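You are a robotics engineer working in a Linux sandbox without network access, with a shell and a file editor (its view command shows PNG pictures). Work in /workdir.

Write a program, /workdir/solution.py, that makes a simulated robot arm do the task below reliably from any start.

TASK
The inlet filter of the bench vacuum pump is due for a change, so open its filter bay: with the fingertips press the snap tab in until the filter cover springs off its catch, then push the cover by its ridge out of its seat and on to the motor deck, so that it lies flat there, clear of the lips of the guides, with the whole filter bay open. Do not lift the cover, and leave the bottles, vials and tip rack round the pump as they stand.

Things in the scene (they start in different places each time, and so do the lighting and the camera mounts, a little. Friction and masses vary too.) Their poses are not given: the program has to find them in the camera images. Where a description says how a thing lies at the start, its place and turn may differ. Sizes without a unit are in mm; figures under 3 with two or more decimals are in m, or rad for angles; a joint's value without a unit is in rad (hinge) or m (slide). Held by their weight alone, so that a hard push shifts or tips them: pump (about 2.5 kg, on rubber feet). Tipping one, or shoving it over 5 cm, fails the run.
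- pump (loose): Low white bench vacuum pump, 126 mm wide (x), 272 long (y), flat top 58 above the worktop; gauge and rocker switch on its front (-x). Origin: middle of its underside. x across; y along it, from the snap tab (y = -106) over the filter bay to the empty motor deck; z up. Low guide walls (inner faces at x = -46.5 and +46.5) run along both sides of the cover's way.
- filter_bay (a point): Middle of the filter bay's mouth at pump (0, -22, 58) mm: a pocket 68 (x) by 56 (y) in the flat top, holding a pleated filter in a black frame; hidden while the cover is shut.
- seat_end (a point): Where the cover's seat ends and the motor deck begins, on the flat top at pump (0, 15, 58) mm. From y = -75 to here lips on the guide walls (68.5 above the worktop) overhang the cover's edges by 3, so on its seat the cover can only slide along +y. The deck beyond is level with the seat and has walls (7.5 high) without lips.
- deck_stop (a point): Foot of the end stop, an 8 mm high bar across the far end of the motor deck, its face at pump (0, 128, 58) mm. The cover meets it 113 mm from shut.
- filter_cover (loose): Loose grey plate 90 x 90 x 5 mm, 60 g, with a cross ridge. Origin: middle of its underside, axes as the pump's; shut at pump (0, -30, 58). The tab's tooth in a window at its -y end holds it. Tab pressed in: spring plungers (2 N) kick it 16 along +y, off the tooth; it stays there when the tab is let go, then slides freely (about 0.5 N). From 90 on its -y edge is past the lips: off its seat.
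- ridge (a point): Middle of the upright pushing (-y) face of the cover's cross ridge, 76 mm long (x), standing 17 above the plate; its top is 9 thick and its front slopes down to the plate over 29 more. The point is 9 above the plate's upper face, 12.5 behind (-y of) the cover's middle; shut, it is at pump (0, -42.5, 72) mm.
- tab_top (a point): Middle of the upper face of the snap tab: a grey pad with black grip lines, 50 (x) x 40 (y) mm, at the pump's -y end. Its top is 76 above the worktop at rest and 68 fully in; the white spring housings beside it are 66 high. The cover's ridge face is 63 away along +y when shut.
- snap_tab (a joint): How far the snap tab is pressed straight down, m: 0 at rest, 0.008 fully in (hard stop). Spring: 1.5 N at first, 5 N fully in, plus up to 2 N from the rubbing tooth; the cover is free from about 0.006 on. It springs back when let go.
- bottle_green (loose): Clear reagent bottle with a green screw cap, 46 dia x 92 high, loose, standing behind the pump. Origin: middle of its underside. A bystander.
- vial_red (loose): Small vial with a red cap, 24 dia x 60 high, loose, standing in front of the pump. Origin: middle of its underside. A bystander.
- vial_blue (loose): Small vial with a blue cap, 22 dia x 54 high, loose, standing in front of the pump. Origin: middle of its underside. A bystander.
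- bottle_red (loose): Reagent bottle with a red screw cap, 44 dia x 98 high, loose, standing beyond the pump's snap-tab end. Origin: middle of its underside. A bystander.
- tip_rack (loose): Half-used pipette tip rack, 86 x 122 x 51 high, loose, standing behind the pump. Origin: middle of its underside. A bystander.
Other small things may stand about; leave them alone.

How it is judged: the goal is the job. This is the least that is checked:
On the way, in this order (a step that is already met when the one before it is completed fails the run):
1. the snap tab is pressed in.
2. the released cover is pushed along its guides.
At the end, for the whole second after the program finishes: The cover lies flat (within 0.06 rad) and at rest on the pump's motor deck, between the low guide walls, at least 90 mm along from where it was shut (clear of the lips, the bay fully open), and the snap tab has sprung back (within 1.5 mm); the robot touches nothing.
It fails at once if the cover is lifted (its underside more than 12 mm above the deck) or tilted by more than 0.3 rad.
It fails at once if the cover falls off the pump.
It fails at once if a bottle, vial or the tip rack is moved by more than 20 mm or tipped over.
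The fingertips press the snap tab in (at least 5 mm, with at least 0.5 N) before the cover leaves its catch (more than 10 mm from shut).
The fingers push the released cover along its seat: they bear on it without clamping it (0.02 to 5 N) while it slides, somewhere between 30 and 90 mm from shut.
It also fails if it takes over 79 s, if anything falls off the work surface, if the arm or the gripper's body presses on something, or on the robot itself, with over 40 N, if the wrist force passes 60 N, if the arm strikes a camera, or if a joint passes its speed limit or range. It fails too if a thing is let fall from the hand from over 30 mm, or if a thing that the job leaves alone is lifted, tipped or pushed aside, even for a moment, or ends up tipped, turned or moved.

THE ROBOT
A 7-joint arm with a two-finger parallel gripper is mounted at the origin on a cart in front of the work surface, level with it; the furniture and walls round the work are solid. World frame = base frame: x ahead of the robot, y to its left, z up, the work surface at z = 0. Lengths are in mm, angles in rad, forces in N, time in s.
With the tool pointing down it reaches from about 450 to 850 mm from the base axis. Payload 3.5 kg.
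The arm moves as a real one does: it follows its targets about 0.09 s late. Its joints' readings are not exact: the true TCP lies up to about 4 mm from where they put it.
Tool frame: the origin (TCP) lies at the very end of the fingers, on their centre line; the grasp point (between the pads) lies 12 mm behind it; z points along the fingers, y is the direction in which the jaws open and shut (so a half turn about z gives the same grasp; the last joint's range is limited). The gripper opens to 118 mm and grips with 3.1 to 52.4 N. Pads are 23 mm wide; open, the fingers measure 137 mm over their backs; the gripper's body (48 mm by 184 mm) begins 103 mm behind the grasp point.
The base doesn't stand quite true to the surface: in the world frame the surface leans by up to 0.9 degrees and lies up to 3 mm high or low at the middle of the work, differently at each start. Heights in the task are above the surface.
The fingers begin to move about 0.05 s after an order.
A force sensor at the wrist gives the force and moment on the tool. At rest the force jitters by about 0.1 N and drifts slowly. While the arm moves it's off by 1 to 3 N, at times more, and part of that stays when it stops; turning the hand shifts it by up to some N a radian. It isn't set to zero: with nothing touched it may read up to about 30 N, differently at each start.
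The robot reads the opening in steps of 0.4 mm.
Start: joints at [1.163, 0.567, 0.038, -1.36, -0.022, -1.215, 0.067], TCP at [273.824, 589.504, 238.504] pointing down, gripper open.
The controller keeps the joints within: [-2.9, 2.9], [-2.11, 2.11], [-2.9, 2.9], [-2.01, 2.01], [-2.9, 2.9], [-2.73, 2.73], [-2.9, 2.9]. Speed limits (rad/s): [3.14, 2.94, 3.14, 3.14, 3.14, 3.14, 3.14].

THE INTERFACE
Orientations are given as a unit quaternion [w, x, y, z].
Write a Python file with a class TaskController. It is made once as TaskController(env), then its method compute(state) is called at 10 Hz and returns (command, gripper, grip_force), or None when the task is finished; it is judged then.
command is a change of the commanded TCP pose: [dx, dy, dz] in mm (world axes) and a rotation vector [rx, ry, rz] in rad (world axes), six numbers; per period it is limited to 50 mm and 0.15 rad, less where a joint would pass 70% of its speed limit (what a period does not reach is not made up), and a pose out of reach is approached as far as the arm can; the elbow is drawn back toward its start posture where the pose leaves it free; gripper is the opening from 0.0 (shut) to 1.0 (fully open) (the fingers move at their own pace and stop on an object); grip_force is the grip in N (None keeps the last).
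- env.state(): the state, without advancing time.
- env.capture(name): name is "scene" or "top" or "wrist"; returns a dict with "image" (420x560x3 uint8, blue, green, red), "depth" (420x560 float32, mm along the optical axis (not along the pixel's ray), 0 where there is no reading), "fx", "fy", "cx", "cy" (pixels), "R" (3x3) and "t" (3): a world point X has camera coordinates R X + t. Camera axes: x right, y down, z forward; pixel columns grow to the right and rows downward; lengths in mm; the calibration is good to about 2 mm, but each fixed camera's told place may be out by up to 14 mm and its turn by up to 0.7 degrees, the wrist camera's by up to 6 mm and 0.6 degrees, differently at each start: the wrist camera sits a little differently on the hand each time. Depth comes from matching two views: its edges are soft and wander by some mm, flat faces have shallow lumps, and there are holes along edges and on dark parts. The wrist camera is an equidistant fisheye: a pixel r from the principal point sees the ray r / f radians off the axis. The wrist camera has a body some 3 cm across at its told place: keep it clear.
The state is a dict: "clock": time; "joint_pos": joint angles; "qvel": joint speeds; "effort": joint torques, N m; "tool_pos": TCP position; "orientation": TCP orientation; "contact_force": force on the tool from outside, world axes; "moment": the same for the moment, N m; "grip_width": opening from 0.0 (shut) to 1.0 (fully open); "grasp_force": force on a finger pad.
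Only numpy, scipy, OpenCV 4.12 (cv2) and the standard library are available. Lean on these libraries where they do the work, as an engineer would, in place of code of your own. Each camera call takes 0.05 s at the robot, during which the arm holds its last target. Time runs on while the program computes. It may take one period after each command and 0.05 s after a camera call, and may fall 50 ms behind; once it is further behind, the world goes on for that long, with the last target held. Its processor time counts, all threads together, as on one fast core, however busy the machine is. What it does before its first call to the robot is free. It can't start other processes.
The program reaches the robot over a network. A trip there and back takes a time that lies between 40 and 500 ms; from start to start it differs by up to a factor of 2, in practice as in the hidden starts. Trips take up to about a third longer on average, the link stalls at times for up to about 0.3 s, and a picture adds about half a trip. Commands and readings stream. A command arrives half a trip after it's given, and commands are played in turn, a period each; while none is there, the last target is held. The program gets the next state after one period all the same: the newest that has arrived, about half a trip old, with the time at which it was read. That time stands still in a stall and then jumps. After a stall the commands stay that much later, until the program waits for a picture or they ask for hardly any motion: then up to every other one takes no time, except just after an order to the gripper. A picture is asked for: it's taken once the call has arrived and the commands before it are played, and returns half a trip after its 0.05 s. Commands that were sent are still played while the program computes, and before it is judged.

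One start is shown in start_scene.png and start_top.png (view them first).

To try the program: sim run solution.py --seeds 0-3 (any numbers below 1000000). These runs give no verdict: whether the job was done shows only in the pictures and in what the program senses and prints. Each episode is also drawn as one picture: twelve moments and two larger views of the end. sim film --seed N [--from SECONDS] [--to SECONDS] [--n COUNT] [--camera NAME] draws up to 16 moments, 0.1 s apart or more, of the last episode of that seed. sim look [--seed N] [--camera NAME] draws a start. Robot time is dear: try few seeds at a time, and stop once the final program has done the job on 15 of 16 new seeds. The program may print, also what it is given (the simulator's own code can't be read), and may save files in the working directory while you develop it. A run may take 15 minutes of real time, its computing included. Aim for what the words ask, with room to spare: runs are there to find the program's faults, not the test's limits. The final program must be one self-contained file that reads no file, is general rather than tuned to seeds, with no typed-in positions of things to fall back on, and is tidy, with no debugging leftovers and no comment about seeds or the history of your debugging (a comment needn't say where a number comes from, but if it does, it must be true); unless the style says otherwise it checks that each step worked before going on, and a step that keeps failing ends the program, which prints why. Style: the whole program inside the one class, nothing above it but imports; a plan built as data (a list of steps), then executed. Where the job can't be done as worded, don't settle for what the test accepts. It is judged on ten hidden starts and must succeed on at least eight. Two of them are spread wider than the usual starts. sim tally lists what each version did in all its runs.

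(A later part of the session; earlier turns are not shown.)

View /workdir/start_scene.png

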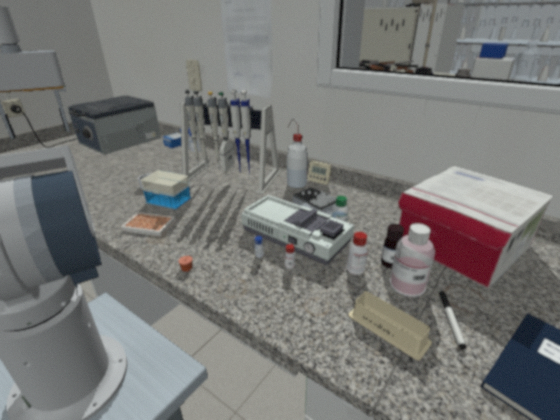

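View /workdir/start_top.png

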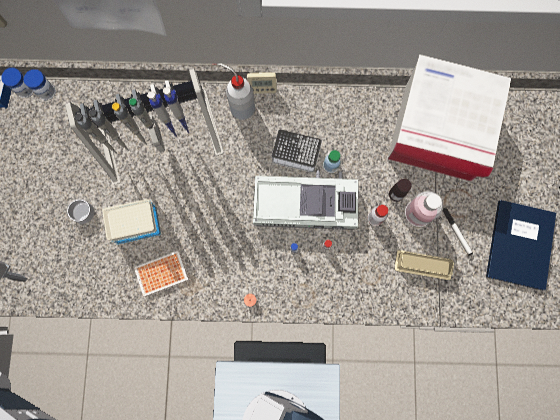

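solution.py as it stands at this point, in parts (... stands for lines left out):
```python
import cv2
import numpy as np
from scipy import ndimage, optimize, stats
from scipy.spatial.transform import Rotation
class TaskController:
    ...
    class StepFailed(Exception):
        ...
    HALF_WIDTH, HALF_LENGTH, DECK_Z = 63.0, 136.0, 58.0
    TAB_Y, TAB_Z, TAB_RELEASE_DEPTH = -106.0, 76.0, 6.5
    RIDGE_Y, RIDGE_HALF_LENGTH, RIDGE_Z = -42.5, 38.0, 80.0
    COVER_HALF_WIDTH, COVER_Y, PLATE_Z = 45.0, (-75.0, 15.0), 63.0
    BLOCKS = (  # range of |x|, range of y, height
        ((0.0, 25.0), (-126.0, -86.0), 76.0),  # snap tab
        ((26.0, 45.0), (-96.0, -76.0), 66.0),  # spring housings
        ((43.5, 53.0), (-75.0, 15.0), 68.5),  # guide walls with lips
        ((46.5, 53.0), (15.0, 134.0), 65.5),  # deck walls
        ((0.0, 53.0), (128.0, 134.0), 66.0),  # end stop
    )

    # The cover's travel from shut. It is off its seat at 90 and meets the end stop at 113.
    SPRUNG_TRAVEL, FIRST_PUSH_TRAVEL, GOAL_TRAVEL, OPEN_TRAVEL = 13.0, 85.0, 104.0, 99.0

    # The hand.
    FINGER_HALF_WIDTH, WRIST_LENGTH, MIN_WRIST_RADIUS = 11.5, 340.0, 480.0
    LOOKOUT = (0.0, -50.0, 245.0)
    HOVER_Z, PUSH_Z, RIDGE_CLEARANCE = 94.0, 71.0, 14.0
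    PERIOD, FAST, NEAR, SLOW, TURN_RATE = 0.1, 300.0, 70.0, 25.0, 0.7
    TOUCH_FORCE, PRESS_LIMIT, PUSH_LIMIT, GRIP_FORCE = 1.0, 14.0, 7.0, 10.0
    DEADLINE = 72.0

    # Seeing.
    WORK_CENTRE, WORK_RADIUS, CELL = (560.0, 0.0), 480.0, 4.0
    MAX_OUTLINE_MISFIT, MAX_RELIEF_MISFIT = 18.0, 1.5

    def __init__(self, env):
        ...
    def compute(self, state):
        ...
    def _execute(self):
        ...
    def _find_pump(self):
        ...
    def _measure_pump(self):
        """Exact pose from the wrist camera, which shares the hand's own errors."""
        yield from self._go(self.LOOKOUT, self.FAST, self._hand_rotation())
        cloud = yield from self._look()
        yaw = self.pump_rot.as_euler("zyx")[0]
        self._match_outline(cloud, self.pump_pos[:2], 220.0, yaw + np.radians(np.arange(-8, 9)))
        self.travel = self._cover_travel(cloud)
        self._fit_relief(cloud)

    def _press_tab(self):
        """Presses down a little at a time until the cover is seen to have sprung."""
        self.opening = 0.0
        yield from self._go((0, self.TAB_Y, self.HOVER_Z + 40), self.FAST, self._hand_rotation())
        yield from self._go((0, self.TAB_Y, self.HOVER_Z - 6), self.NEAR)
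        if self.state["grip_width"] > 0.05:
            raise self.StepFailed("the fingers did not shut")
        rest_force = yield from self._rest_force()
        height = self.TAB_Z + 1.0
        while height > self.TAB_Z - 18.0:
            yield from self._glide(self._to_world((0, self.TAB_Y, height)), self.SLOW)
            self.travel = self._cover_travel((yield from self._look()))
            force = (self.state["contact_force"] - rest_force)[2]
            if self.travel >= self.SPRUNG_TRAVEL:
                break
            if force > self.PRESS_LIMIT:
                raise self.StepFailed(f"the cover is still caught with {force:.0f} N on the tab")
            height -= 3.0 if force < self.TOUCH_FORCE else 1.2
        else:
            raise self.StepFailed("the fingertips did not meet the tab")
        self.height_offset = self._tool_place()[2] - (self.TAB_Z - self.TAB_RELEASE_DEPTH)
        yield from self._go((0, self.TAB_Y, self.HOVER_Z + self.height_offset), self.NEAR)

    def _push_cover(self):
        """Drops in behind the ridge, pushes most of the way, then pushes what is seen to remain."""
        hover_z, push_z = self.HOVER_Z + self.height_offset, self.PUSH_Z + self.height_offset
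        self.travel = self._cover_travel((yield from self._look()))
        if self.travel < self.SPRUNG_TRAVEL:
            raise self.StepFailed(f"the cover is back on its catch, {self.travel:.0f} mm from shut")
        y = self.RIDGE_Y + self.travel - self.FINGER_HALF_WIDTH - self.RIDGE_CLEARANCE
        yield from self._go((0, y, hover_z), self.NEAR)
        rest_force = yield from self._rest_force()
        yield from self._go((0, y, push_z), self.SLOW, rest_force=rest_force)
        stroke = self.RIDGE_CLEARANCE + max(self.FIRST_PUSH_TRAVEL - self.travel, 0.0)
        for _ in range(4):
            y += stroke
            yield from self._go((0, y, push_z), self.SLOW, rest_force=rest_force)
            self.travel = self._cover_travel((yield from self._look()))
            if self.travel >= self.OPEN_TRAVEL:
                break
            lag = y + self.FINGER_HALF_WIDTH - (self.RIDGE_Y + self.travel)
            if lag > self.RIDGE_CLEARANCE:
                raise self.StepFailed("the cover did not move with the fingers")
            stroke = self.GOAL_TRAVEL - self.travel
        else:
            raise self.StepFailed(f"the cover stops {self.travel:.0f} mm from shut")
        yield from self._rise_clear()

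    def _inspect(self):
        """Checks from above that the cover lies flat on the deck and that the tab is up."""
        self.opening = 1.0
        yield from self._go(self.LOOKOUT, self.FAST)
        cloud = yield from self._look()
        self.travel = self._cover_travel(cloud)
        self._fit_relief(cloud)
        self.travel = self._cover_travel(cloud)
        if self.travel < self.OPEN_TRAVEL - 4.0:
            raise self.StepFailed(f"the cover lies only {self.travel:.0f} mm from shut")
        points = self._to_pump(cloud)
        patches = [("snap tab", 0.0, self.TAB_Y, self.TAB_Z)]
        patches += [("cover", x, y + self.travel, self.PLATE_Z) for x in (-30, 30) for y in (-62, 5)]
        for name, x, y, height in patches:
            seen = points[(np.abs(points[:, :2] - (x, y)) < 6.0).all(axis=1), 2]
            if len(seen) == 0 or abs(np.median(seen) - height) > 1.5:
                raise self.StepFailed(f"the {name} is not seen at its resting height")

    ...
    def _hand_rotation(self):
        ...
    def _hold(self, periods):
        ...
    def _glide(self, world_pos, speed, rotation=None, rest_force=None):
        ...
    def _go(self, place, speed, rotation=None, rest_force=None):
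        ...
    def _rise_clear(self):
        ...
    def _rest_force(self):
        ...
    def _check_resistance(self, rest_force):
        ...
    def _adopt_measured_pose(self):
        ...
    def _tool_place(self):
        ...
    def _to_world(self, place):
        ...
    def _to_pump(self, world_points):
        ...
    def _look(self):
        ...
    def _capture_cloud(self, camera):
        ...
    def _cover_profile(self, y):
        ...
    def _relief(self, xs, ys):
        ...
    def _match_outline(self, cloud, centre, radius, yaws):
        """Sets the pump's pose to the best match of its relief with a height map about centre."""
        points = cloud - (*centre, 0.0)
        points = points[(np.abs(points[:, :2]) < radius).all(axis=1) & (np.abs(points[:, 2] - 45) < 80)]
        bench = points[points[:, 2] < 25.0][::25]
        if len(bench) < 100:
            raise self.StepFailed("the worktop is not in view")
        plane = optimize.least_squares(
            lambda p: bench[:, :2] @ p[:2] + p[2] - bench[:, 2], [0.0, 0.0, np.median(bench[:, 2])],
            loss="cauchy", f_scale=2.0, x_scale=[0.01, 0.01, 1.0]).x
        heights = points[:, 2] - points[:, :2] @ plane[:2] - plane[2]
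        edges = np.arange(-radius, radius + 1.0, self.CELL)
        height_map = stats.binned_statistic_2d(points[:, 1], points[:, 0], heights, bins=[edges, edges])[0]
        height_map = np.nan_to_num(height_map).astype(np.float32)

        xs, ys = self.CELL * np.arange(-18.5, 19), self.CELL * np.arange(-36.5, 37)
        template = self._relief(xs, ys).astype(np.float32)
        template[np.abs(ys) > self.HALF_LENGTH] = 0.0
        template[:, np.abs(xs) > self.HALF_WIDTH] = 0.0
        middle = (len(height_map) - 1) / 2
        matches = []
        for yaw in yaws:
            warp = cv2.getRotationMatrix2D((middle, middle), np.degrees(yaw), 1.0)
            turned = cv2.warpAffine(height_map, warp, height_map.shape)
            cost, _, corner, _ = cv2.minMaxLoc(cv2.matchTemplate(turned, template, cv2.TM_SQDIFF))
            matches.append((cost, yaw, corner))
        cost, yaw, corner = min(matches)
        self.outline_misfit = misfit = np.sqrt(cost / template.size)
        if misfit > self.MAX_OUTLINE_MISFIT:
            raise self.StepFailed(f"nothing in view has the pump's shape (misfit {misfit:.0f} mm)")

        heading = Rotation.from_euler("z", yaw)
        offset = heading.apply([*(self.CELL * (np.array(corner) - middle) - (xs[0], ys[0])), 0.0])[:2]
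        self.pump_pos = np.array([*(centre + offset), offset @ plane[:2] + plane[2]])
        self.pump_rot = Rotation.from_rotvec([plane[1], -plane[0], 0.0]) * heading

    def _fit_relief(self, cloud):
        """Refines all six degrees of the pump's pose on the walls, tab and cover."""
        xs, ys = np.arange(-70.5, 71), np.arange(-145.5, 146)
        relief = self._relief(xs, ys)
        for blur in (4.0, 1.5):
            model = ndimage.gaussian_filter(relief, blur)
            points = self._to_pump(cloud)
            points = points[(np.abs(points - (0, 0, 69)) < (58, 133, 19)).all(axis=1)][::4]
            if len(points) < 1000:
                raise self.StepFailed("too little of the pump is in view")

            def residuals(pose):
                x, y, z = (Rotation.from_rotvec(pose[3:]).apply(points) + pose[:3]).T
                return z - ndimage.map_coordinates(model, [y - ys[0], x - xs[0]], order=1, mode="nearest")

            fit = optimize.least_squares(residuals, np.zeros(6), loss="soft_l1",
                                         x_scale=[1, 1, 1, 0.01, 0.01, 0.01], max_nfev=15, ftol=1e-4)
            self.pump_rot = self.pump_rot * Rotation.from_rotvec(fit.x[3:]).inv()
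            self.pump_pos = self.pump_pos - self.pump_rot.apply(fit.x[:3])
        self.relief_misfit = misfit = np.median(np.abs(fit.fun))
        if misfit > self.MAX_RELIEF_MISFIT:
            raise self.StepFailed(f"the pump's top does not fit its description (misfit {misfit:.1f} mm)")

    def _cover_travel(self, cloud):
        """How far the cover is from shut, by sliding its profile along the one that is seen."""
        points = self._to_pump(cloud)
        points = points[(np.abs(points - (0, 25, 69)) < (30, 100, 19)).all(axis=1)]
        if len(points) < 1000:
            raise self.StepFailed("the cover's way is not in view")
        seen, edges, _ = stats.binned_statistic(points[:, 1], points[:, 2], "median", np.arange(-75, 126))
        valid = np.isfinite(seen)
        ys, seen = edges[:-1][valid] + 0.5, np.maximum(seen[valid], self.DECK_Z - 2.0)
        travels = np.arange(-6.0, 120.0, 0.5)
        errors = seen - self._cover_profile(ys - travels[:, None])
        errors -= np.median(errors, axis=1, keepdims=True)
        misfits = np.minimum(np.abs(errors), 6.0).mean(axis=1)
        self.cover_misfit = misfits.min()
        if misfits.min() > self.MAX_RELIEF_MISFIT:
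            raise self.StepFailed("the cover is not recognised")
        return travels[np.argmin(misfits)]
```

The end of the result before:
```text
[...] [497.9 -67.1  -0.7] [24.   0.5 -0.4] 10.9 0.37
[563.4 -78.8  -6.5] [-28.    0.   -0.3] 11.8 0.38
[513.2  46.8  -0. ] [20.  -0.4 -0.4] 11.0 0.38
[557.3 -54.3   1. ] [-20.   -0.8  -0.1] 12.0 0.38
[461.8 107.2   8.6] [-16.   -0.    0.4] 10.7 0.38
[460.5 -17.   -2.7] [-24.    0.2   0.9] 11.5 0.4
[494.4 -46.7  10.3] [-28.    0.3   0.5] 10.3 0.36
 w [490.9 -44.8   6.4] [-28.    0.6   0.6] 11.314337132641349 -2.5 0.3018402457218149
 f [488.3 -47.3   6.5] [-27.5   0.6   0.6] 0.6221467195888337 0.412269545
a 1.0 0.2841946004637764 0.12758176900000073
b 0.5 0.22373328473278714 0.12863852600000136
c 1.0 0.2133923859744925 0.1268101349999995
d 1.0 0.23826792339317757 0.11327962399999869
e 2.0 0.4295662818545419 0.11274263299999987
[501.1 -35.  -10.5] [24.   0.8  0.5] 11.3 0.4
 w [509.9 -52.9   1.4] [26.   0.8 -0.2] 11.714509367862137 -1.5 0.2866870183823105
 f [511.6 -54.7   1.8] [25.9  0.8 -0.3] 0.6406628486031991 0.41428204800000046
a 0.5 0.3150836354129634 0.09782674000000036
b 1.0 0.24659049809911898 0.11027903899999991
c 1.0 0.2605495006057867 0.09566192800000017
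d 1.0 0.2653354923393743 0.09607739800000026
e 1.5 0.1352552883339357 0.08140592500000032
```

```bash
cd /workdir; cat > dev/trace.py <<'E'
import sys, numpy as np
sys.path.insert(0,'/workdir')
import solution
np.set_printoptions(suppress=True,precision=1,linewidth=200)
class TaskController(solution.TaskController):
    rf=np.zeros(3); pk=0
    def _rest_force(s):
        s.rf=yield from super()._rest_force(); s.pk=0; return s.rf
    def compute(s,st):
        s.pk=max(s.pk,np.linalg.norm(st['contact_force']-s.rf)); return super().compute(st)
    def _cover_travel(s,c):
        t=super()._cover_travel(c)
        print('t%.1f'%s.state['clock'],'cmd',s._to_pump(s.target_pos),'at',s._tool_place(),'F',(s.state['contact_force']-s.rf)@s.pump_rot.as_matrix(),'pk%.1f'%s.pk,'travel',t,'mis%.2f'%s.cover_misfit,'q4 %.2f'%s.state['joint_pos'][3]); s.pk=0
        return t
    def _fit_relief(s,c):
        super()._fit_relief(c); print('pump',s.pump_pos,np.degrees(s.pump_rot.as_euler('zyx')),'%.2f %.1f'%(s.relief_misfit,s.outline_misfit))
E
sim run dev/trace.py --seeds 0-3
```

```text
seed 0: ran (42.91 s, 0.3 s of it while the program computed)
  peaks (forces smoothed over 0.04 s; joint_speed as a share of its limit): {'wrist_N': 5.32, 'joint_speed': 0.22}
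  printed:
    t6.0 cmd [  1.6 -46.4 248.8] at [  1.1 -46.2 249.6] F [  0.8  15.3 -22.7] pk29.2 travel 1.0 mis0.29 q4 -1.72
    pump [487.9 -47.9   6.5] [-27.7   0.7   0.6] 0.64 10.2
    t11.6 cmd [  -0. -106.   77.] at [   0.  -105.8   77.7] F [-0.   0.1 -0. ] pk0.7 travel 1.5 mis0.28 q4 -1.94
    t13.0 cmd [   0. -106.   74.] at [  -0.2 -105.2   74.6] F [ 0.3  0.  -0. ] pk0.2 travel 1.5 mis0.26 q4 -1.95
    t14.3 cmd [  -0. -106.   71.] at [   0.4 -105.7   71.7] F [0.6 0.5 2.1] pk0.5 travel 1.5 mis0.29 q4 -1.95
    t15.6 cmd [   0.  -106.    69.8] at [   0.1 -105.7   70.5] F [2.  0.9 2.8] pk3.0 travel 1.5 mis0.30 q4 -1.95
    t17.0 cmd [   0.  -106.    68.6] at [  -0.1 -105.8   69.1] F [ 1.3 -0.5  3.3] pk3.9 travel 1.5 mis0.33 q4 -1.95
    t18.4 cmd [   0.  -106.    67.4] at [  -0.1 -105.8   68.1] F [0.7 0.5 3.7] pk3.6 travel 1.5 mis0.33 q4 -1.95
    t19.8 cmd [   0.  -106.    66.2] at [   0.  -105.7   66.9] F [-1.2 -1.2  4.2] pk4.4 travel 1.5 mis0.30 q4 -1.95
    t21.2 cmd [   0. -106.   65.] at [   0.  -105.7   65.6] F [-0.7 -2.8  4.1] pk4.8 travel 17.5 mis0.26 q4 -1.95
    t23.5 cmd [   0.  -106.    90.1] at [   0.1 -105.7   91.1] F [ 0.   0.2 -0. ] pk5.8 travel 17.5 mis0.28 q4 -1.93
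    t34.1 cmd [-0.  31.  67.1] at [-0.2 32.  67.7] F [-0.2 -0.2 -0.1] pk1.1 travel 81.5 mis1.21 q4 -1.84
    t37.1 cmd [ 0.  53.5 67.1] at [ 0.2 54.3 67.3] F [-0.  -0.2 -0. ] pk1.1 travel 105.0 mis0.77 q4 -1.82
    t41.3 cmd [ -0. -50. 245.] at [ -0.2 -49.8 245.9] F [-0.1  0.1  0. ] pk2.9 travel 104.0 mis0.43 q4 -1.73
    pump [488.1 -47.6   6.4] [-27.5   0.6   0.6] 0.69 10.2
    t41.3 cmd [ -0.1 -50.2 245.2] at [ -0.3 -50.  246.1] F [-0.1  0.1  0. ] pk0.0 travel 103.5 mis0.42 q4 -1.73
    The filter bay is open: the cover lies 104 mm from shut.
seed 1: ran (38.73 s, 0.37 s of it while the program computed)
  peaks (forces smoothed over 0.04 s; joint_speed as a share of its limit): {'wrist_N': 6.09, 'joint_speed': 0.32}
  printed:
    t6.1 cmd [ -2.4 -32.6 232.7] at [ -1.4 -33.  232.9] F [-0.  -9.8 -5.8] pk14.8 travel -1.5 mis0.31 q4 -1.66
    pump [511.2 -54.4   1.9] [25.9  0.8 -0.3] 0.68 11.0
    t11.5 cmd [   0. -106.   77.] at [   0.3 -106.    77.7] F [ 0.1 -0.   0. ] pk0.7 travel 0.5 mis0.25 q4 -1.72
    t12.8 cmd [   0. -106.   74.] at [   0.1 -105.8   74.5] F [-0.   0.1  0.2] pk0.4 travel 0.5 mis0.24 q4 -1.72
    t14.1 cmd [  -0. -106.   71.] at [   0.7 -106.4   72.1] F [ 2.7 -1.3  2.9] pk0.3 travel 1.0 mis0.29 q4 -1.72
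    t15.3 cmd [   0.  -106.    69.8] at [  -0.2 -105.7   70.3] F [0.9 0.4 3.4] pk4.7 travel 1.0 mis0.32 q4 -1.72
    t16.6 cmd [   0.  -106.    68.6] at [  -0.2 -105.7   69.2] F [-1.1  2.7  4.1] pk4.3 travel 1.0 mis0.33 q4 -1.72
    t18.0 cmd [   0.  -106.    67.4] at [   0.3 -106.2   68. ] F [-3.1  2.8  3.8] pk5.8 travel 16.5 mis0.28 q4 -1.72
    t20.1 cmd [   0.  -106.    92.5] at [   0.  -106.2   93.4] F [-0.1 -0.  -0.3] pk6.1 travel 16.5 mis0.30 q4 -1.71
    t30.3 cmd [-0.  31.  69.5] at [ 0.2 31.1 70.3] F [-0.1 -0.4  0.3] pk1.0 travel 81.0 mis1.39 q4 -1.93
    t33.1 cmd [-0.  54.  69.5] at [ 0.3 54.1 70.3] F [-0.2 -0.3  0.3] pk0.9 travel 104.0 mis1.10 q4 -1.95
    t37.1 cmd [ -0. -50. 245.] at [  0.7 -50.2 246.2] F [-0.5 -0.  -0.2] pk2.8 travel 104.0 mis0.41 q4 -1.62
    pump [511.5 -54.8   1.8] [25.9  0.8 -0.3] 0.70 11.0
    t37.1 cmd [ -0.  -49.4 245.1] at [  0.6 -49.6 246.3] F [-0.5 -0.  -0.2] pk0.0 travel 104.0 mis0.43 q4 -1.62
    The filter bay is open: the cover lies 104 mm from shut.
seed 2: ran (38.16 s, 0.28 s of it while the program computed)
  peaks (forces smoothed over 0.04 s; joint_speed as a share of its limit): {'wrist_N': 4.89, 'joint_speed': 0.23}
  printed:
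    t5.9 cmd [  4.4 -43.4 252. ] at [  4.3 -43.1 252.9] F [  1.5  -5.1 -19.5] pk22.7 travel 0.0 mis0.24 q4 -1.74
    pump [476.  -38.   -1.9] [-23.6  -0.2   0.5] 0.64 11.3
    t11.2 cmd [   0. -106.   77.] at [   0.  -105.8   77.6] F [ 0.1 -0.   0. ] pk0.7 travel 1.0 mis0.27 q4 -1.96
    t12.5 cmd [   0. -106.   74.] at [   0.7 -105.6   74.9] F [1.5 0.5 3.1] pk0.2 travel 1.0 mis0.30 q4 -1.96
    t13.9 cmd [  -0.  -106.    72.8] at [  -0.1 -105.8   73.4] F [3.4 0.5 3.5] pk4.5 travel 1.0 mis0.32 q4 -1.96
    t15.3 cmd [   0.  -106.    71.6] at [  -0.1 -105.8   72.2] F [1.2 0.6 4. ] pk5.0 travel 1.0 mis0.33 q4 -1.96
    t16.6 cmd [  -0.  -106.    70.4] at [  -0.1 -105.8   70.9] F [1.1 0.6 4.2] pk4.5 travel 17.0 mis0.30 q4 -1.96
    t18.8 cmd [  -0.  -106.    95.4] at [   0.2 -105.5   96.4] F [-0.2  0.   0.1] pk4.7 travel 17.0 mis0.29 q4 -1.94
    t29.2 cmd [ 0.  31.  72.4] at [ 0.  31.5 73.1] F [ 0.  -0.3  0.4] pk1.1 travel 80.0 mis1.15 q4 -1.87
    t32.4 cmd [-0.  55.  72.4] at [-0.2 56.1 72.9] F [ 0.   0.1 -0.1] pk0.9 travel 104.0 mis0.95 q4 -1.85
    t36.6 cmd [ -0. -50. 245.] at [ -0.4 -49.8 245.9] F [-0.   0.   0.1] pk2.1 travel 104.0 mis0.42 q4 -1.76
    pump [476.5 -37.9  -2. ] [-23.5  -0.3   0.5] 0.70 11.3
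    t36.6 cmd [ -0.2 -50.1 245. ] at [ -0.6 -49.9 245.9] F [-0.   0.   0.1] pk0.0 travel 104.0 mis0.44 q4 -1.76
    The filter bay is open: the cover lies 104 mm from shut.
seed 3: ran (37.94 s, 0.33 s of it while the program computed)
  peaks (forces smoothed over 0.04 s; joint_speed as a share of its limit): {'wrist_N': 6.1, 'joint_speed': 0.28}
  printed:
    t6.0 cmd [ -5.5 -64.7 247.7] at [ -5.1 -64.6 248.7] F [ 5.6 -0.2  0.1] pk9.4 travel -2.0 mis0.26 q4 -1.66
    pump [511.8 -93.5   0.3] [ 4.7 -0.5  0. ] 0.70 11.2
    t11.1 cmd [  -0. -106.   77.] at [   0.2 -105.8   77.8] F [ 0.3 -0.  -0.1] pk0.9 travel 0.5 mis0.27 q4 -1.79
    t12.3 cmd [   0. -106.   74.] at [   0.1 -105.7   74.3] F [ 0.2  0.1 -0.2] pk1.0 travel 0.5 mis0.26 q4 -1.79
    t13.5 cmd [   0. -106.   71.] at [   0.4 -105.8   71.9] F [1.  0.3 2.1] pk0.5 travel 0.5 mis0.27 q4 -1.79
    t14.6 cmd [  -0.  -106.    69.8] at [   0.4 -105.8   70.4] F [ 1.2 -0.1  2.7] pk2.8 travel 0.5 mis0.31 q4 -1.80
    t15.8 cmd [   0.  -106.    68.6] at [   0.4 -105.8   69.3] F [1.5 0.5 3.3] pk3.5 travel 0.5 mis0.31 q4 -1.80
    t17.0 cmd [  -0.  -106.    67.4] at [   0.3 -105.8   68.1] F [3.7 0.  3.7] pk4.6 travel 0.5 mis0.32 q4 -1.80
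    t18.2 cmd [  -0.  -106.    66.2] at [   0.3 -105.8   66.8] F [3.4 0.2 3.7] pk6.4 travel 16.0 mis0.29 q4 -1.80
    t20.2 cmd [  -0.  -106.    91.3] at [  -0.1 -106.    91.9] F [ 0.2  0.1 -0.1] pk6.0 travel 16.0 mis0.29 q4 -1.78
    t30.0 cmd [-0.  31.  68.3] at [ 0.2 31.2 69.1] F [-0.  -0.2  0.5] pk1.0 travel 84.0 mis1.17 q4 -1.92
    t32.6 cmd [-0.  51.  68.3] at [ 0.2 51.2 69.1] F [-0.  -0.4  0.5] pk1.2 travel 104.0 mis1.09 q4 -1.92
    t36.3 cmd [ -0. -50. 245.] at [  1.3 -50.2 246.7] F [-0.1  0.1 -0. ] pk2.7 travel 103.5 mis0.44 q4 -1.67
    pump [511.8 -94.3   0.4] [ 4.5 -0.6  0.1] 0.68 11.2
    t36.3 cmd [  0.3 -49.  245. ] at [  1.6 -49.1 246.7] F [-0.1  0.1 -0. ] pk0.0 travel 104.0 mis0.41 q4 -1.67
    The filter bay is open: the cover lies 104 mm from shut.
seed 0 drawn, picture: /workdir/pics/film_22_0.png
seed 1 drawn, picture: /workdir/pics/film_22_1.png
seed 2 drawn, picture: /workdir/pics/film_22_2.png
seed 3 drawn, picture: /workdir/pics/film_22_3.png
4 run
```

View /workdir/pics/film_22_0.png

```bash
cd /workdir; sim film --seed 1 --from 14 --to 36 --n 12 --camera wrist
```

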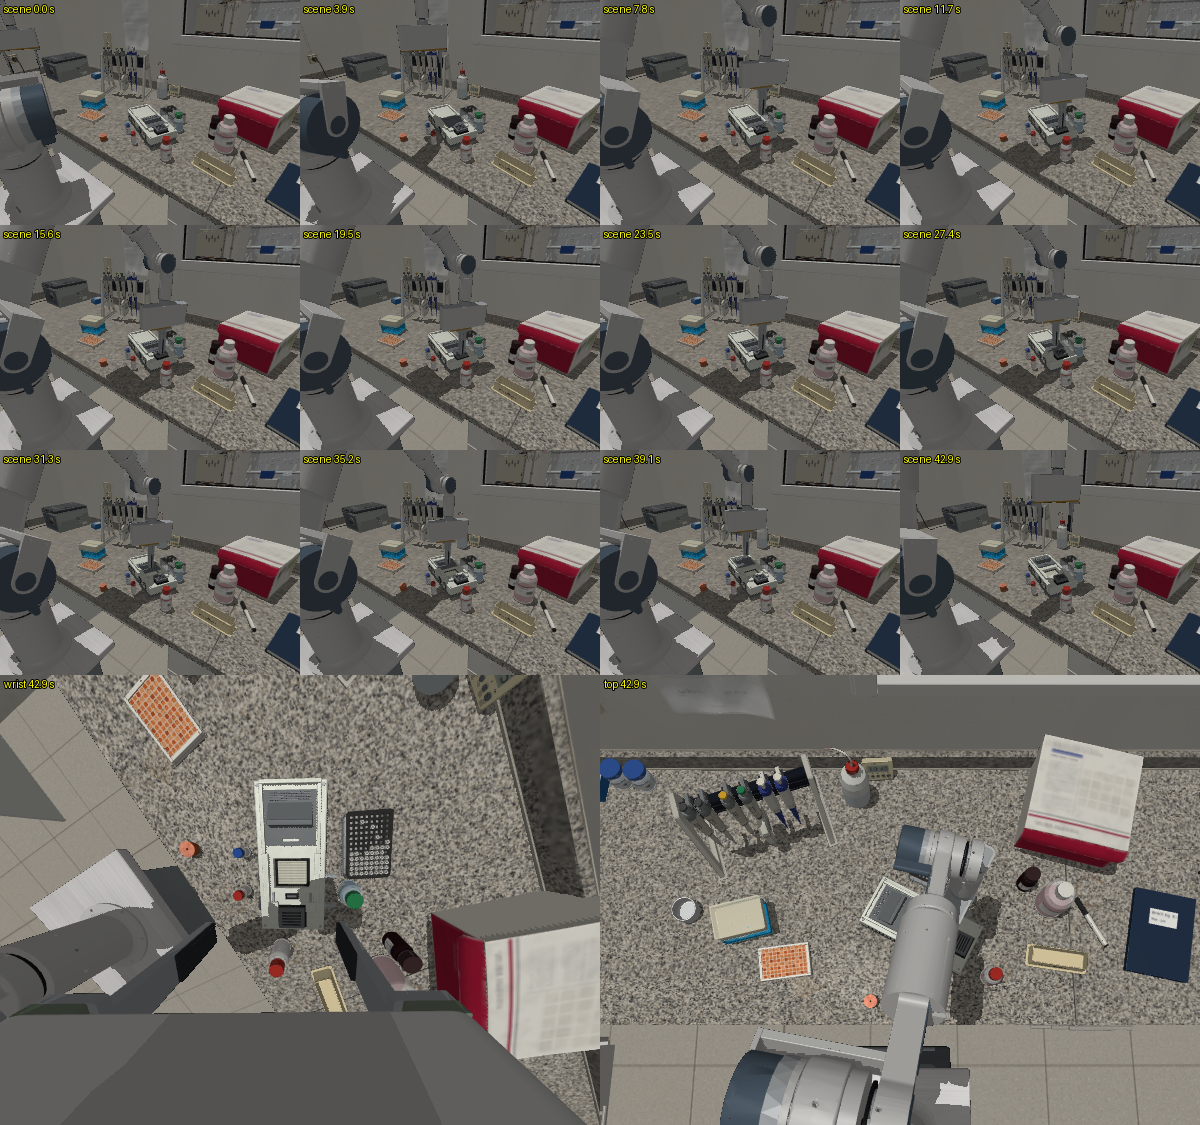

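```text
picture: /workdir/pics/part_0_1.png
```

View /workdir/pics/part_0_1.png

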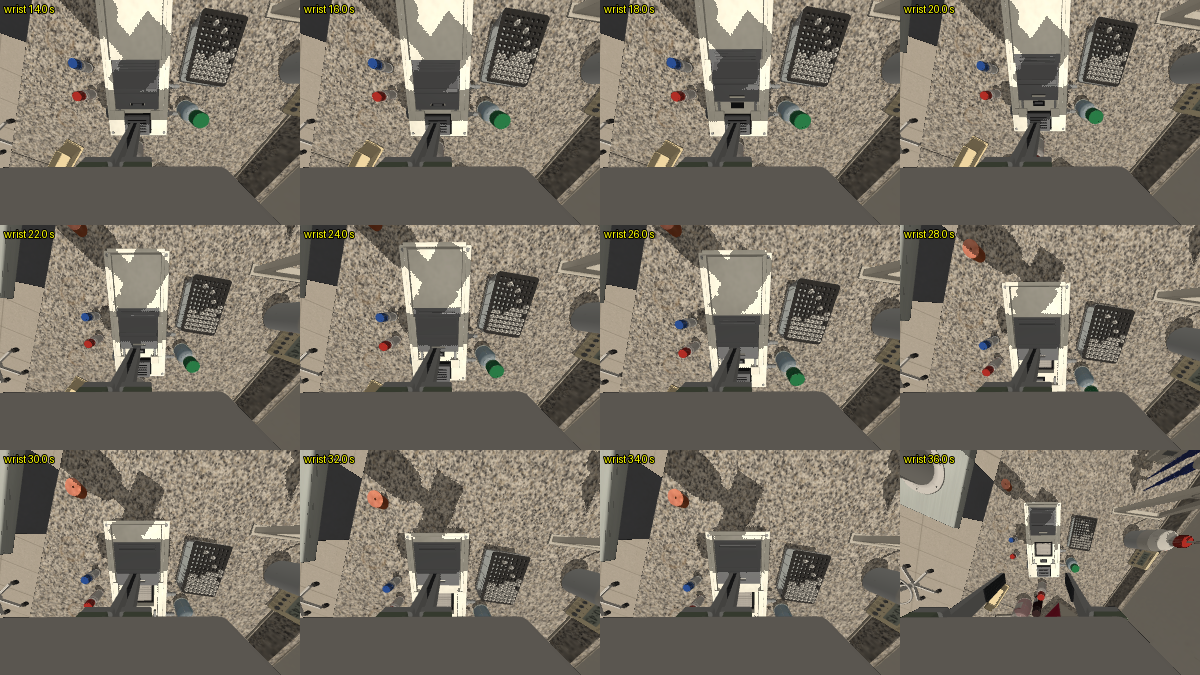

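```bash
cd /workdir; cat > dev/dump.py <<'E'
import sys, pickle, time
sys.path.insert(0,'/workdir/dev')
import importlib.util
sp=importlib.util.spec_from_file_location('tr','/workdir/dev/trace.py'); tr=importlib.util.module_from_spec(sp); sp.loader.exec_module(tr)
class TaskController(tr.TaskController):
    def _cover_travel(s,c):
        pickle.dump((s._to_pump(c).astype('f4'),s._tool_place()),open('/workdir/data/c_%d_%05.1f.pkl'%(s.pump_pos[0]//20*1000+abs(s.pump_pos[1])//20,s.state['clock']),'wb'))
        return super()._cover_travel(c)
E
sim run dev/dump.py --seeds 14 | cut -c1-170; cat > dev/v6.py <<'E'
import pickle,glob,numpy as np
from scipy import stats
for f in sorted(glob.glob('data/c_*')):
    P,t=pickle.load(open(f,'rb'))
    if t[1]>0:
        p=P[(np.abs(P-(0,25,69))<(30,100,19)).all(1)]
        m=stats.binned_statistic(p[:,1],p[:,2],'median',np.arange(-75,126))[0]; n=np.histogram(p[:,1],np.arange(-75,126))[0]
        print(t,[(y,round(float(a)),int(b)) for y,a,b in list(zip(range(-75,126),m,n))[::3] if b])
E
python3 dev/v6.py
```

```text
seed 14: ran (36.24 s, 0.34 s of it while the program computed)
  peaks (forces smoothed over 0.04 s; joint_speed as a share of its limit): {'wrist_N': 4.73, 'joint_speed': 0.3}
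  printed:
    t5.2 cmd [ -2.1 -37.  243. ] at [ -1.6 -36.7 243.7] F [10.9  3.  -3.7] pk15.1 travel -3.0 mis0.29 q4 -1.68
    pump [518.8  33.4   2.5] [20.5 -0.  -0.3] 0.71 11.1
    t10.0 cmd [  -0. -106.   77.] at [   0.2 -105.9   77.7] F [-0.2 -0.1 -0. ] pk0.7 travel -1.0 mis0.24 q4 -1.78
    t11.1 cmd [   0. -106.   74.] at [   0.1 -105.8   74.5] F [-0.  0.  0.] pk0.5 travel -1.0 mis0.22 q4 -1.78
    t12.1 cmd [  -0. -106.   71.] at [   0.6 -106.1   71.9] F [ 2.5 -0.8  2.4] pk3.0 travel -1.0 mis0.25 q4 -1.78
    t13.2 cmd [   0.  -106.    69.8] at [   0.  -105.8   70.3] F [ 1.9 -0.8  3.3] pk4.2 travel -1.0 mis0.28 q4 -1.78
    t14.3 cmd [  -0.  -106.    68.6] at [   0.1 -105.8   69.3] F [ 0.3 -1.2  3.7] pk4.0 travel -1.0 mis0.28 q4 -1.78
    t15.4 cmd [   0.  -106.    67.4] at [   0.1 -105.8   67.9] F [-0.1  0.9  3.7] pk4.5 travel 9.0 mis0.28 q4 -1.79
    t16.7 cmd [  -0.  -106.    66.2] at [   0.1 -105.9   66.9] F [-0.4  1.8  4.1] pk4.7 travel 15.0 mis0.27 q4 -1.79
    t18.6 cmd [  -0.  -106.    91.4] at [   0.2 -106.    92.1] F [-0.1 -0.1 -0.2] pk4.7 travel 15.0 mis0.27 q4 -1.77
    t28.4 cmd [-0.  31.  68.4] at [ 0.2 31.1 69.2] F [-0.1 -0.1 -0.1] pk1.4 travel 81.5 mis1.26 q4 -1.91
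    t30.9 cmd [ 0.  53.5 68.4] at [ 0.3 53.7 69.2] F [-0.1 -0.2  0.2] pk0.7 travel 104.0 mis0.76 q4 -1.92
    t34.7 cmd [  0. -50. 245.] at [  1.2 -50.2 246.6] F [0.  0.1 0.1] pk2.8 travel 104.0 mis0.43 q4 -1.65
    pump [519.   32.8   2.4] [20.5 -0.  -0.3] 0.69 11.1
    t34.7 cmd [  0.1 -49.1 245.1] at [  1.3 -49.3 246.7] F [0.  0.1 0.1] pk0.0 travel 104.5 mis0.42 q4 -1.65
    The filter bay is open: the cover lies 104 mm from shut.
seed 14 drawn, picture: /workdir/pics/film_23_14.png
1 run
[ 0.24085279 31.14031925 69.17207958] [(-51, 54, 115), (-48, 51, 1), (-42, 68, 1), (-36, 60, 2), (-30, 84, 3), (-27, 76, 2), (-24, 63, 5), (-21, 62, 1), (-18, 62, 2), (-9, 56, 1), (-6, 78, 5), (-3, 53, 3), (0, 73, 8), (3, 55, 8), (6, 60, 4), (9, 62, 44), (12, 61, 57), (15, 62, 57), (18, 61, 70), (21, 62, 67), (24, 62, 83), (27, 61, 71), (30, 62, 85), (33, 64, 18), (36, 72, 8), (39, 80, 197), (42, 79, 171), (45, 79, 161), (48, 78, 185), (51, 77, 195), (54, 75, 193), (57, 73, 188), (60, 71, 177), (63, 70, 193), (66, 68, 183), (69, 66, 177), (72, 64, 178), (75, 63, 175), (78, 62, 165), (81, 62, 162), (84, 62, 183), (87, 62, 185), (90, 62, 179), (93, 62, 180), (96, 60, 192), (99, 57, 140), (102, 57, 141), (105, 57, 142), (108, 57, 145), (111, 57, 147), (114, 57, 157), (117, 57, 160), (120, 57, 170), (123, 57, 171)]
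[ 0.25427632 53.66307444 69.18212435] [(-33, 52, 2), (-30, 56, 1), (-24, 63, 1), (-21, 67, 1), (-15, 58, 2), (-12, 53, 3), (-6, 73, 2), (-3, 51, 1), (0, 50, 1), (3, 52, 6), (6, 55, 26), (9, 56, 45), (12, 57, 34), (15, 57, 34), (18, 57, 38), (21, 57, 41), (24, 57, 43), (27, 58, 24), (30, 61, 43), (33, 62, 50), (36, 61, 68), (39, 61, 65), (42, 62, 61), (45, 62, 75), (48, 62, 74), (51, 62, 86), (54, 62, 59), (57, 68, 15), (60, 79, 51), (63, 78, 153), (66, 79, 160), (69, 78, 179), (72, 78, 200), (75, 76, 201), (78, 74, 198), (81, 72, 205), (84, 70, 181), (87, 69, 189), (90, 67, 193), (93, 65, 172), (96, 63, 184), (99, 62, 156), (102, 62, 146), (105, 62, 164), (108, 62, 140), (111, 62, 155), (114, 62, 152), (117, 62, 147), (120, 57, 169), (123, 57, 166)]
```

```bash
cd /workdir; python3 - <<'E'
s=open('solution.py').read()
def rep(a,b):
    global s
    assert s.count(a)==1,a
    s=s.replace(a,b)
rep('''    # The cover's travel from shut. It is off its seat at 90 and meets the end stop at 113.
    SPRUNG_TRAVEL, FIRST_PUSH_TRAVEL, GOAL_TRAVEL, OPEN_TRAVEL = 13.0, 85.0, 104.0, 99.0
''','''    # The cover's travel from shut. It springs to 16, is off its seat at 90 and stops at 113.
    FREE_TRAVEL, SPRUNG_TRAVEL = 12.0, 14.5
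    FIRST_PUSH_TRAVEL, OPEN_TRAVEL, GOAL_TRAVEL = 85.0, 99.0, 104.0
''')
rep("TOUCH_FORCE, PRESS_LIMIT, PUSH_LIMIT, GRIP_FORCE = 1.0, 14.0, 7.0, 10.0","TOUCH_FORCE, BOTTOMED_FORCE, PUSH_LIMIT, GRIP_FORCE = 1.0, 9.0, 7.0, 10.0")
rep('''        self.travel = self._cover_travel(cloud)
        self._fit_relief(cloud)

''','''        self._fit_relief(cloud)

''')
rep('''        height = self.TAB_Z + 1.0
        while height > self.TAB_Z - 18.0:
''','''        height, touching = self.TAB_Z + 2.0, False
        while height > self.TAB_Z - 18.0 and self.state["clock"] < self.DEADLINE:
''')
rep('''            if self.travel >= self.SPRUNG_TRAVEL:
                break
            if force > self.PRESS_LIMIT:
                raise self.StepFailed(f"the cover is still caught with {force:.0f} N on the tab")
            height -= 3.0 if force < self.TOUCH_FORCE else 1.2
        else:
            raise self.StepFailed("the fingertips did not meet the tab")
''','''            touching = touching or force > self.TOUCH_FORCE
            if touching and (self.travel >= self.SPRUNG_TRAVEL or force > self.BOTTOMED_FORCE):
                break
            height -= 1.2 if touching else 3.0
        else:
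            raise self.StepFailed("the tab was not pressed in within the depth and time allowed")
        if self.travel < self.FREE_TRAVEL:
            raise self.StepFailed(f"the cover is still caught with {force:.0f} N on the tab")
''')
rep('''        if self.travel < self.SPRUNG_TRAVEL:
            raise self.StepFailed(f"the cover is back on its catch, {self.travel:.0f} mm from shut")
''','''        if self.travel >= self.OPEN_TRAVEL:
            return
        if self.travel < self.FREE_TRAVEL:
            raise self.StepFailed(f"the cover is back on its catch, {self.travel:.0f} mm from shut")
''')
rep('''        if len(points) < 1000:
            raise self.StepFailed("the cover's way is not in view")
        seen, edges, _ = stats.binned_statistic(points[:, 1], points[:, 2], "median", np.arange(-75, 126))
        valid = np.isfinite(seen)
''','''        edges = np.arange(-75, 126)
        valid = np.histogram(points[:, 1], edges)[0] >= 20  # sparser rows are stray edge pixels
        if valid.sum() < 60:
            raise self.StepFailed("the cover's way is not in view")
        seen = stats.binned_statistic(points[:, 1], points[:, 2], "median", edges)[0]
''')
rep("self.outline_misfit = misfit =","misfit =")
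rep("self.relief_misfit = misfit =","misfit =")
rep("        self.cover_misfit = misfits.min()\n","")
open('solution.py','w').write(s)
t=open('dev/trace.py').read()
t=t.replace("import solution\n","""import types
src=open('/workdir/solution.py').read().replace("misfit = np.sqrt","self.outline_misfit = misfit = np.sqrt").replace("misfit = np.median","self.relief_misfit = misfit = np.median").replace("        if misfits.min() >","        self.cover_misfit = misfits.min()\\n        if misfits.min() >")
solution=types.ModuleType('s'); exec(src,solution.__dict__)
""")
open('dev/trace.py','w').write(t)
open('dev/hard.py','w').write(t.replace("rf=np.zeros(3); pk=0","rf=np.zeros(3); pk=0; SPRUNG_TRAVEL=99"))
E
sim run dev/trace.py --seeds 12,13,15 | cut -c1-170; sim run dev/hard.py --seeds 5 | cut -c1-170
```

```text
seed 12: ran (44.53 s, 0.3 s of it while the program computed)
  peaks (forces smoothed over 0.04 s; joint_speed as a share of its limit): {'wrist_N': 5.46, 'joint_speed': 0.22}
  printed:
    pump [559.6 -58.9   7.2] [-18.7  -0.2  -0.4] 0.65 10.9
    t12.0 cmd [  -0. -106.   78.] at [   0.2 -105.7   78.8] F [-0.1  0.1  0.3] pk0.9 travel 1.0 mis0.26 q4 -1.80
    t13.6 cmd [  -0. -106.   75.] at [   0.  -105.8   75.5] F [-0.3  0.1  0.3] pk0.6 travel 1.0 mis0.24 q4 -1.80
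    t15.1 cmd [  -0. -106.   72.] at [   0.1 -105.9   72.8] F [-0.2  0.1  0.2] pk0.7 travel 1.0 mis0.26 q4 -1.81
    t16.4 cmd [  -0. -106.   69.] at [   0.  -105.6   69.6] F [-1.   1.2  2.4] pk0.8 travel 1.0 mis0.26 q4 -1.81
    t17.9 cmd [  -0.  -106.    67.8] at [   0.1 -105.6   68.5] F [-1.5  2.3  2.8] pk3.0 travel 1.0 mis0.27 q4 -1.81
    t19.4 cmd [   0.  -106.    66.6] at [   0.3 -106.1   67.2] F [-1.5  1.9  3.5] pk4.1 travel 1.0 mis0.29 q4 -1.81
    t20.9 cmd [  -0.  -106.    65.4] at [   0.2 -106.    66.1] F [-0.   0.6  3.8] pk4.4 travel 1.0 mis0.32 q4 -1.81
    t22.4 cmd [   0.  -106.    64.2] at [   0.2 -106.    64.9] F [ 0.7 -1.6  4. ] pk4.0 travel 17.5 mis0.28 q4 -1.81
    t24.8 cmd [  -0.  -106.    89.4] at [   0.1 -105.6   90. ] F [-0.   0.2 -0.1] pk5.8 travel 17.0 mis0.26 q4 -1.80
    t35.6 cmd [ 0.  31.  66.4] at [ 0.1 31.7 67. ] F [ 0.1 -0.2 -0.1] pk1.0 travel 86.0 mis0.33 q4 -1.76
    t38.5 cmd [-0.  49.  66.4] at [ 0. 50. 67.] F [ 0.1 -0.2  0.1] pk1.0 travel 105.0 mis0.35 q4 -1.74
    t42.8 cmd [ -0. -50. 245.] at [  0.7 -49.9 246.3] F [-0.1 -0.1 -0.1] pk2.1 travel 104.0 mis0.43 q4 -1.61
    pump [559.7 -59.    7.2] [-18.7  -0.3  -0.4] 0.69 10.9
    t42.8 cmd [  0.3 -49.9 245. ] at [  1.1 -49.8 246.3] F [-0.1 -0.1 -0.1] pk0.0 travel 104.0 mis0.44 q4 -1.61
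    The filter bay is open: the cover lies 104 mm from shut.
seed 13: ran (38.46 s, 0.43 s of it while the program computed)
  peaks (forces smoothed over 0.04 s; joint_speed as a share of its limit): {'wrist_N': 5.57, 'joint_speed': 0.23}
  printed:
    pump [455.6  98.9   5. ] [-13.7   0.3   0.4] 0.64 10.4
    t10.3 cmd [  -0. -106.   78.] at [   0.1 -105.8   78.7] F [ 0.3 -0.   0. ] pk0.6 travel 0.0 mis0.27 q4 -1.96
    t11.7 cmd [  -0. -106.   75.] at [  -0.1 -105.8   75.6] F [0.1 0.2 0. ] pk0.5 travel 0.0 mis0.29 q4 -1.97
    t13.1 cmd [   0. -106.   72.] at [   0.6 -105.8   72.8] F [1.9 1.8 2.6] pk0.8 travel 0.0 mis0.29 q4 -1.97
    t14.3 cmd [  -0.  -106.    70.8] at [  -0.5 -106.    71.4] F [0.3 0.2 2.8] pk4.1 travel 0.0 mis0.31 q4 -1.97
    t15.5 cmd [   0.  -106.    69.6] at [  -0.  -105.9   70.3] F [-1.   0.3  3.2] pk4.1 travel 0.0 mis0.31 q4 -1.97
    t16.8 cmd [  -0.  -106.    68.4] at [   0.1 -105.9   69.1] F [-2.4 -0.1  3.6] pk4.2 travel 0.0 mis0.33 q4 -1.97
    t18.0 cmd [   0.  -106.    67.2] at [   0.5 -105.6   68. ] F [-1.6 -0.9  3.8] pk5.4 travel 16.0 mis0.29 q4 -1.97
    t20.0 cmd [  -0.  -106.    92.5] at [   0.2 -105.6   93.4] F [ 0.2  0.1 -0.3] pk4.6 travel 16.0 mis0.32 q4 -1.95
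    t30.3 cmd [-0.  31.  69.5] at [-0.1 31.9 70.1] F [ 0.2 -0.3 -0. ] pk1.2 travel 85.0 mis0.35 q4 -1.84
    t33.0 cmd [-0.  50.  69.5] at [-0.1 51.1 69.9] F [-0.2 -0.1  0.1] pk0.7 travel 105.0 mis0.32 q4 -1.82
    t36.8 cmd [  0. -50. 245.] at [  0.6 -49.6 246.1] F [ 0.   0.2 -0.3] pk2.8 travel 105.0 mis0.45 q4 -1.74
    pump [455.7  99.1   4.9] [-13.6   0.3   0.4] 0.69 10.4
    t36.8 cmd [ -0.2 -50.1 245.1] at [  0.4 -49.7 246.3] F [ 0.   0.2 -0.3] pk0.0 travel 105.0 mis0.39 q4 -1.74
    The filter bay is open: the cover lies 105 mm from shut.
seed 15: ran (41.7 s, 0.34 s of it while the program computed)
  peaks (forces smoothed over 0.04 s; joint_speed as a share of its limit): {'wrist_N': 5.77, 'joint_speed': 0.22}
  printed:
    pump [456.2 -21.3   2. ] [-26.1   0.6   0.3] 0.66 12.4
    t11.4 cmd [   0. -106.   78.] at [   0.  -105.8   78.7] F [-0.  -0.  -0.2] pk0.8 travel 3.0 mis0.28 q4 -1.95
    t12.8 cmd [  -0. -106.   75.] at [  -0.1 -105.8   75.6] F [ 0.1 -0.2  0. ] pk0.6 travel 3.0 mis0.26 q4 -1.95
    t14.0 cmd [   0. -106.   72.] at [   0.  -105.3   72.6] F [-0.1 -0.  -0.1] pk0.6 travel 3.0 mis0.27 q4 -1.95
    t15.4 cmd [  -0. -106.   69.] at [   0.2 -105.6   69.7] F [0.5 0.5 2.5] pk0.8 travel 3.0 mis0.31 q4 -1.96
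    t16.7 cmd [   0.  -106.    67.8] at [   0.1 -105.6   68.4] F [1.7 1.1 3.2] pk3.3 travel 3.0 mis0.31 q4 -1.96
    t17.9 cmd [  -0.  -106.    66.6] at [   0.  -105.7   67.3] F [1.6 2.7 3.6] pk3.8 travel 3.0 mis0.33 q4 -1.96
    t19.4 cmd [   0.  -106.    65.4] at [   0.  -105.7   66.1] F [1.6 3.1 4.1] pk4.8 travel 3.0 mis0.32 q4 -1.96
    t20.6 cmd [   0.  -106.    64.2] at [   0.  -105.9   64.9] F [1.4 3.8 4.3] pk5.4 travel 19.0 mis0.26 q4 -1.96
    t22.7 cmd [   0.  -106.    89.4] at [   0.1 -105.7   90.3] F [-0.1  0.1 -0.2] pk5.8 travel 19.0 mis0.30 q4 -1.94
    t33.1 cmd [ 0.  31.  66.4] at [-0.2 32.  67. ] F [ 0.  -0.   0.3] pk1.4 travel 85.0 mis0.45 q4 -1.85
    t35.8 cmd [ 0.  50.  66.4] at [ 0.1 50.9 66.7] F [ 0.  -0.  -0.1] pk1.3 travel 105.0 mis0.42 q4 -1.83
    t40.1 cmd [  0. -50. 245.] at [ -0.2 -49.8 245.9] F [0.2 0.1 0.2] pk2.8 travel 103.5 mis0.45 q4 -1.74
    pump [456.4 -21.4   2. ] [-26.2   0.5   0.3] 0.72 12.4
    t40.1 cmd [  0.1 -49.9 245. ] at [ -0.1 -49.7 245.9] F [0.2 0.1 0.2] pk0.0 travel 103.5 mis0.45 q4 -1.74
    The filter bay is open: the cover lies 104 mm from shut.
seed 12 drawn, picture: /workdir/pics/film_26_12.png
seed 13 drawn, picture: /workdir/pics/film_26_13.png
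seed 15 drawn, picture: /workdir/pics/film_26_15.png
3 run
seed 5: ran (36.22 s, 0.28 s of it while the program computed)
  peaks (forces smoothed over 0.04 s; joint_speed as a share of its limit): {'wrist_N': 19.44, 'joint_speed': 0.24}
  printed:
    pump [470.4  85.9  -2.8] [-12.5   0.1   0.7] 0.64 12.6
    t9.6 cmd [   0. -106.   78.] at [   0.1 -105.7   78.7] F [-0.6  1.4  2.1] pk2.3 travel 1.5 mis0.30 q4 -1.97
    t10.7 cmd [   0.  -106.    76.8] at [   0.3 -106.1   77.5] F [-0.4  1.5  2.9] pk3.7 travel 1.5 mis0.32 q4 -1.97
    t11.9 cmd [   0.  -106.    75.6] at [   0.3 -105.9   76.3] F [ 0.5 -1.1  3.4] pk3.4 travel 1.5 mis0.35 q4 -1.97
    t13.0 cmd [   0.  -106.    74.4] at [   0.2 -105.9   75.1] F [ 1.8 -2.9  3.9] pk5.0 travel 1.5 mis0.36 q4 -1.97
    t14.0 cmd [  -0.  -106.    73.2] at [   0.2 -105.8   73.8] F [ 2.  -3.   3.9] pk5.9 travel 17.5 mis0.27 q4 -1.97
    t15.2 cmd [  -0. -106.   72.] at [   0.1 -105.7   72.7] F [ 2.  -2.5  4.5] pk5.7 travel 17.5 mis0.29 q4 -1.97
    t16.3 cmd [   0.  -106.    70.8] at [   0.2 -105.7   71.4] F [ 1.7 -3.2  8.6] pk6.1 travel 17.5 mis0.30 q4 -1.97
    t17.4 cmd [   0.  -106.    69.6] at [   0.2 -105.8   71. ] F [ 0.1 -2.9 19.3] pk20.2 travel 17.5 mis0.30 q4 -1.97
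    t19.3 cmd [  -0.  -106.    95.5] at [   0.  -105.5   96.1] F [-0.1 -0.1  0.1] pk19.5 travel 17.5 mis0.29 q4 -1.95
    t28.9 cmd [-0.  31.  72.5] at [ 0.1 31.4 73.3] F [-0.1 -0.   0.1] pk1.0 travel 88.0 mis0.38 q4 -1.86
    t31.1 cmd [ 0.  47.  72.5] at [-0.1 48.  73.1] F [-0.1  0.  -0. ] pk0.7 travel 105.0 mis0.38 q4 -1.84
    t34.7 cmd [  0. -50. 245.] at [  0.3 -49.7 246. ] F [-0.2  0.2  0.1] pk3.3 travel 105.0 mis0.41 q4 -1.75
    pump [470.5  86.   -2.9] [-12.6   0.1   0.7] 0.67 12.6
    t34.7 cmd [  0.2 -50.  245.1] at [  0.5 -49.7 246.2] F [-0.2  0.2  0.1] pk0.0 travel 105.0 mis0.41 q4 -1.75
    The filter bay is open: the cover lies 105 mm from shut.
seed 5 drawn, picture: /workdir/pics/film_27_5.png
1 run
```

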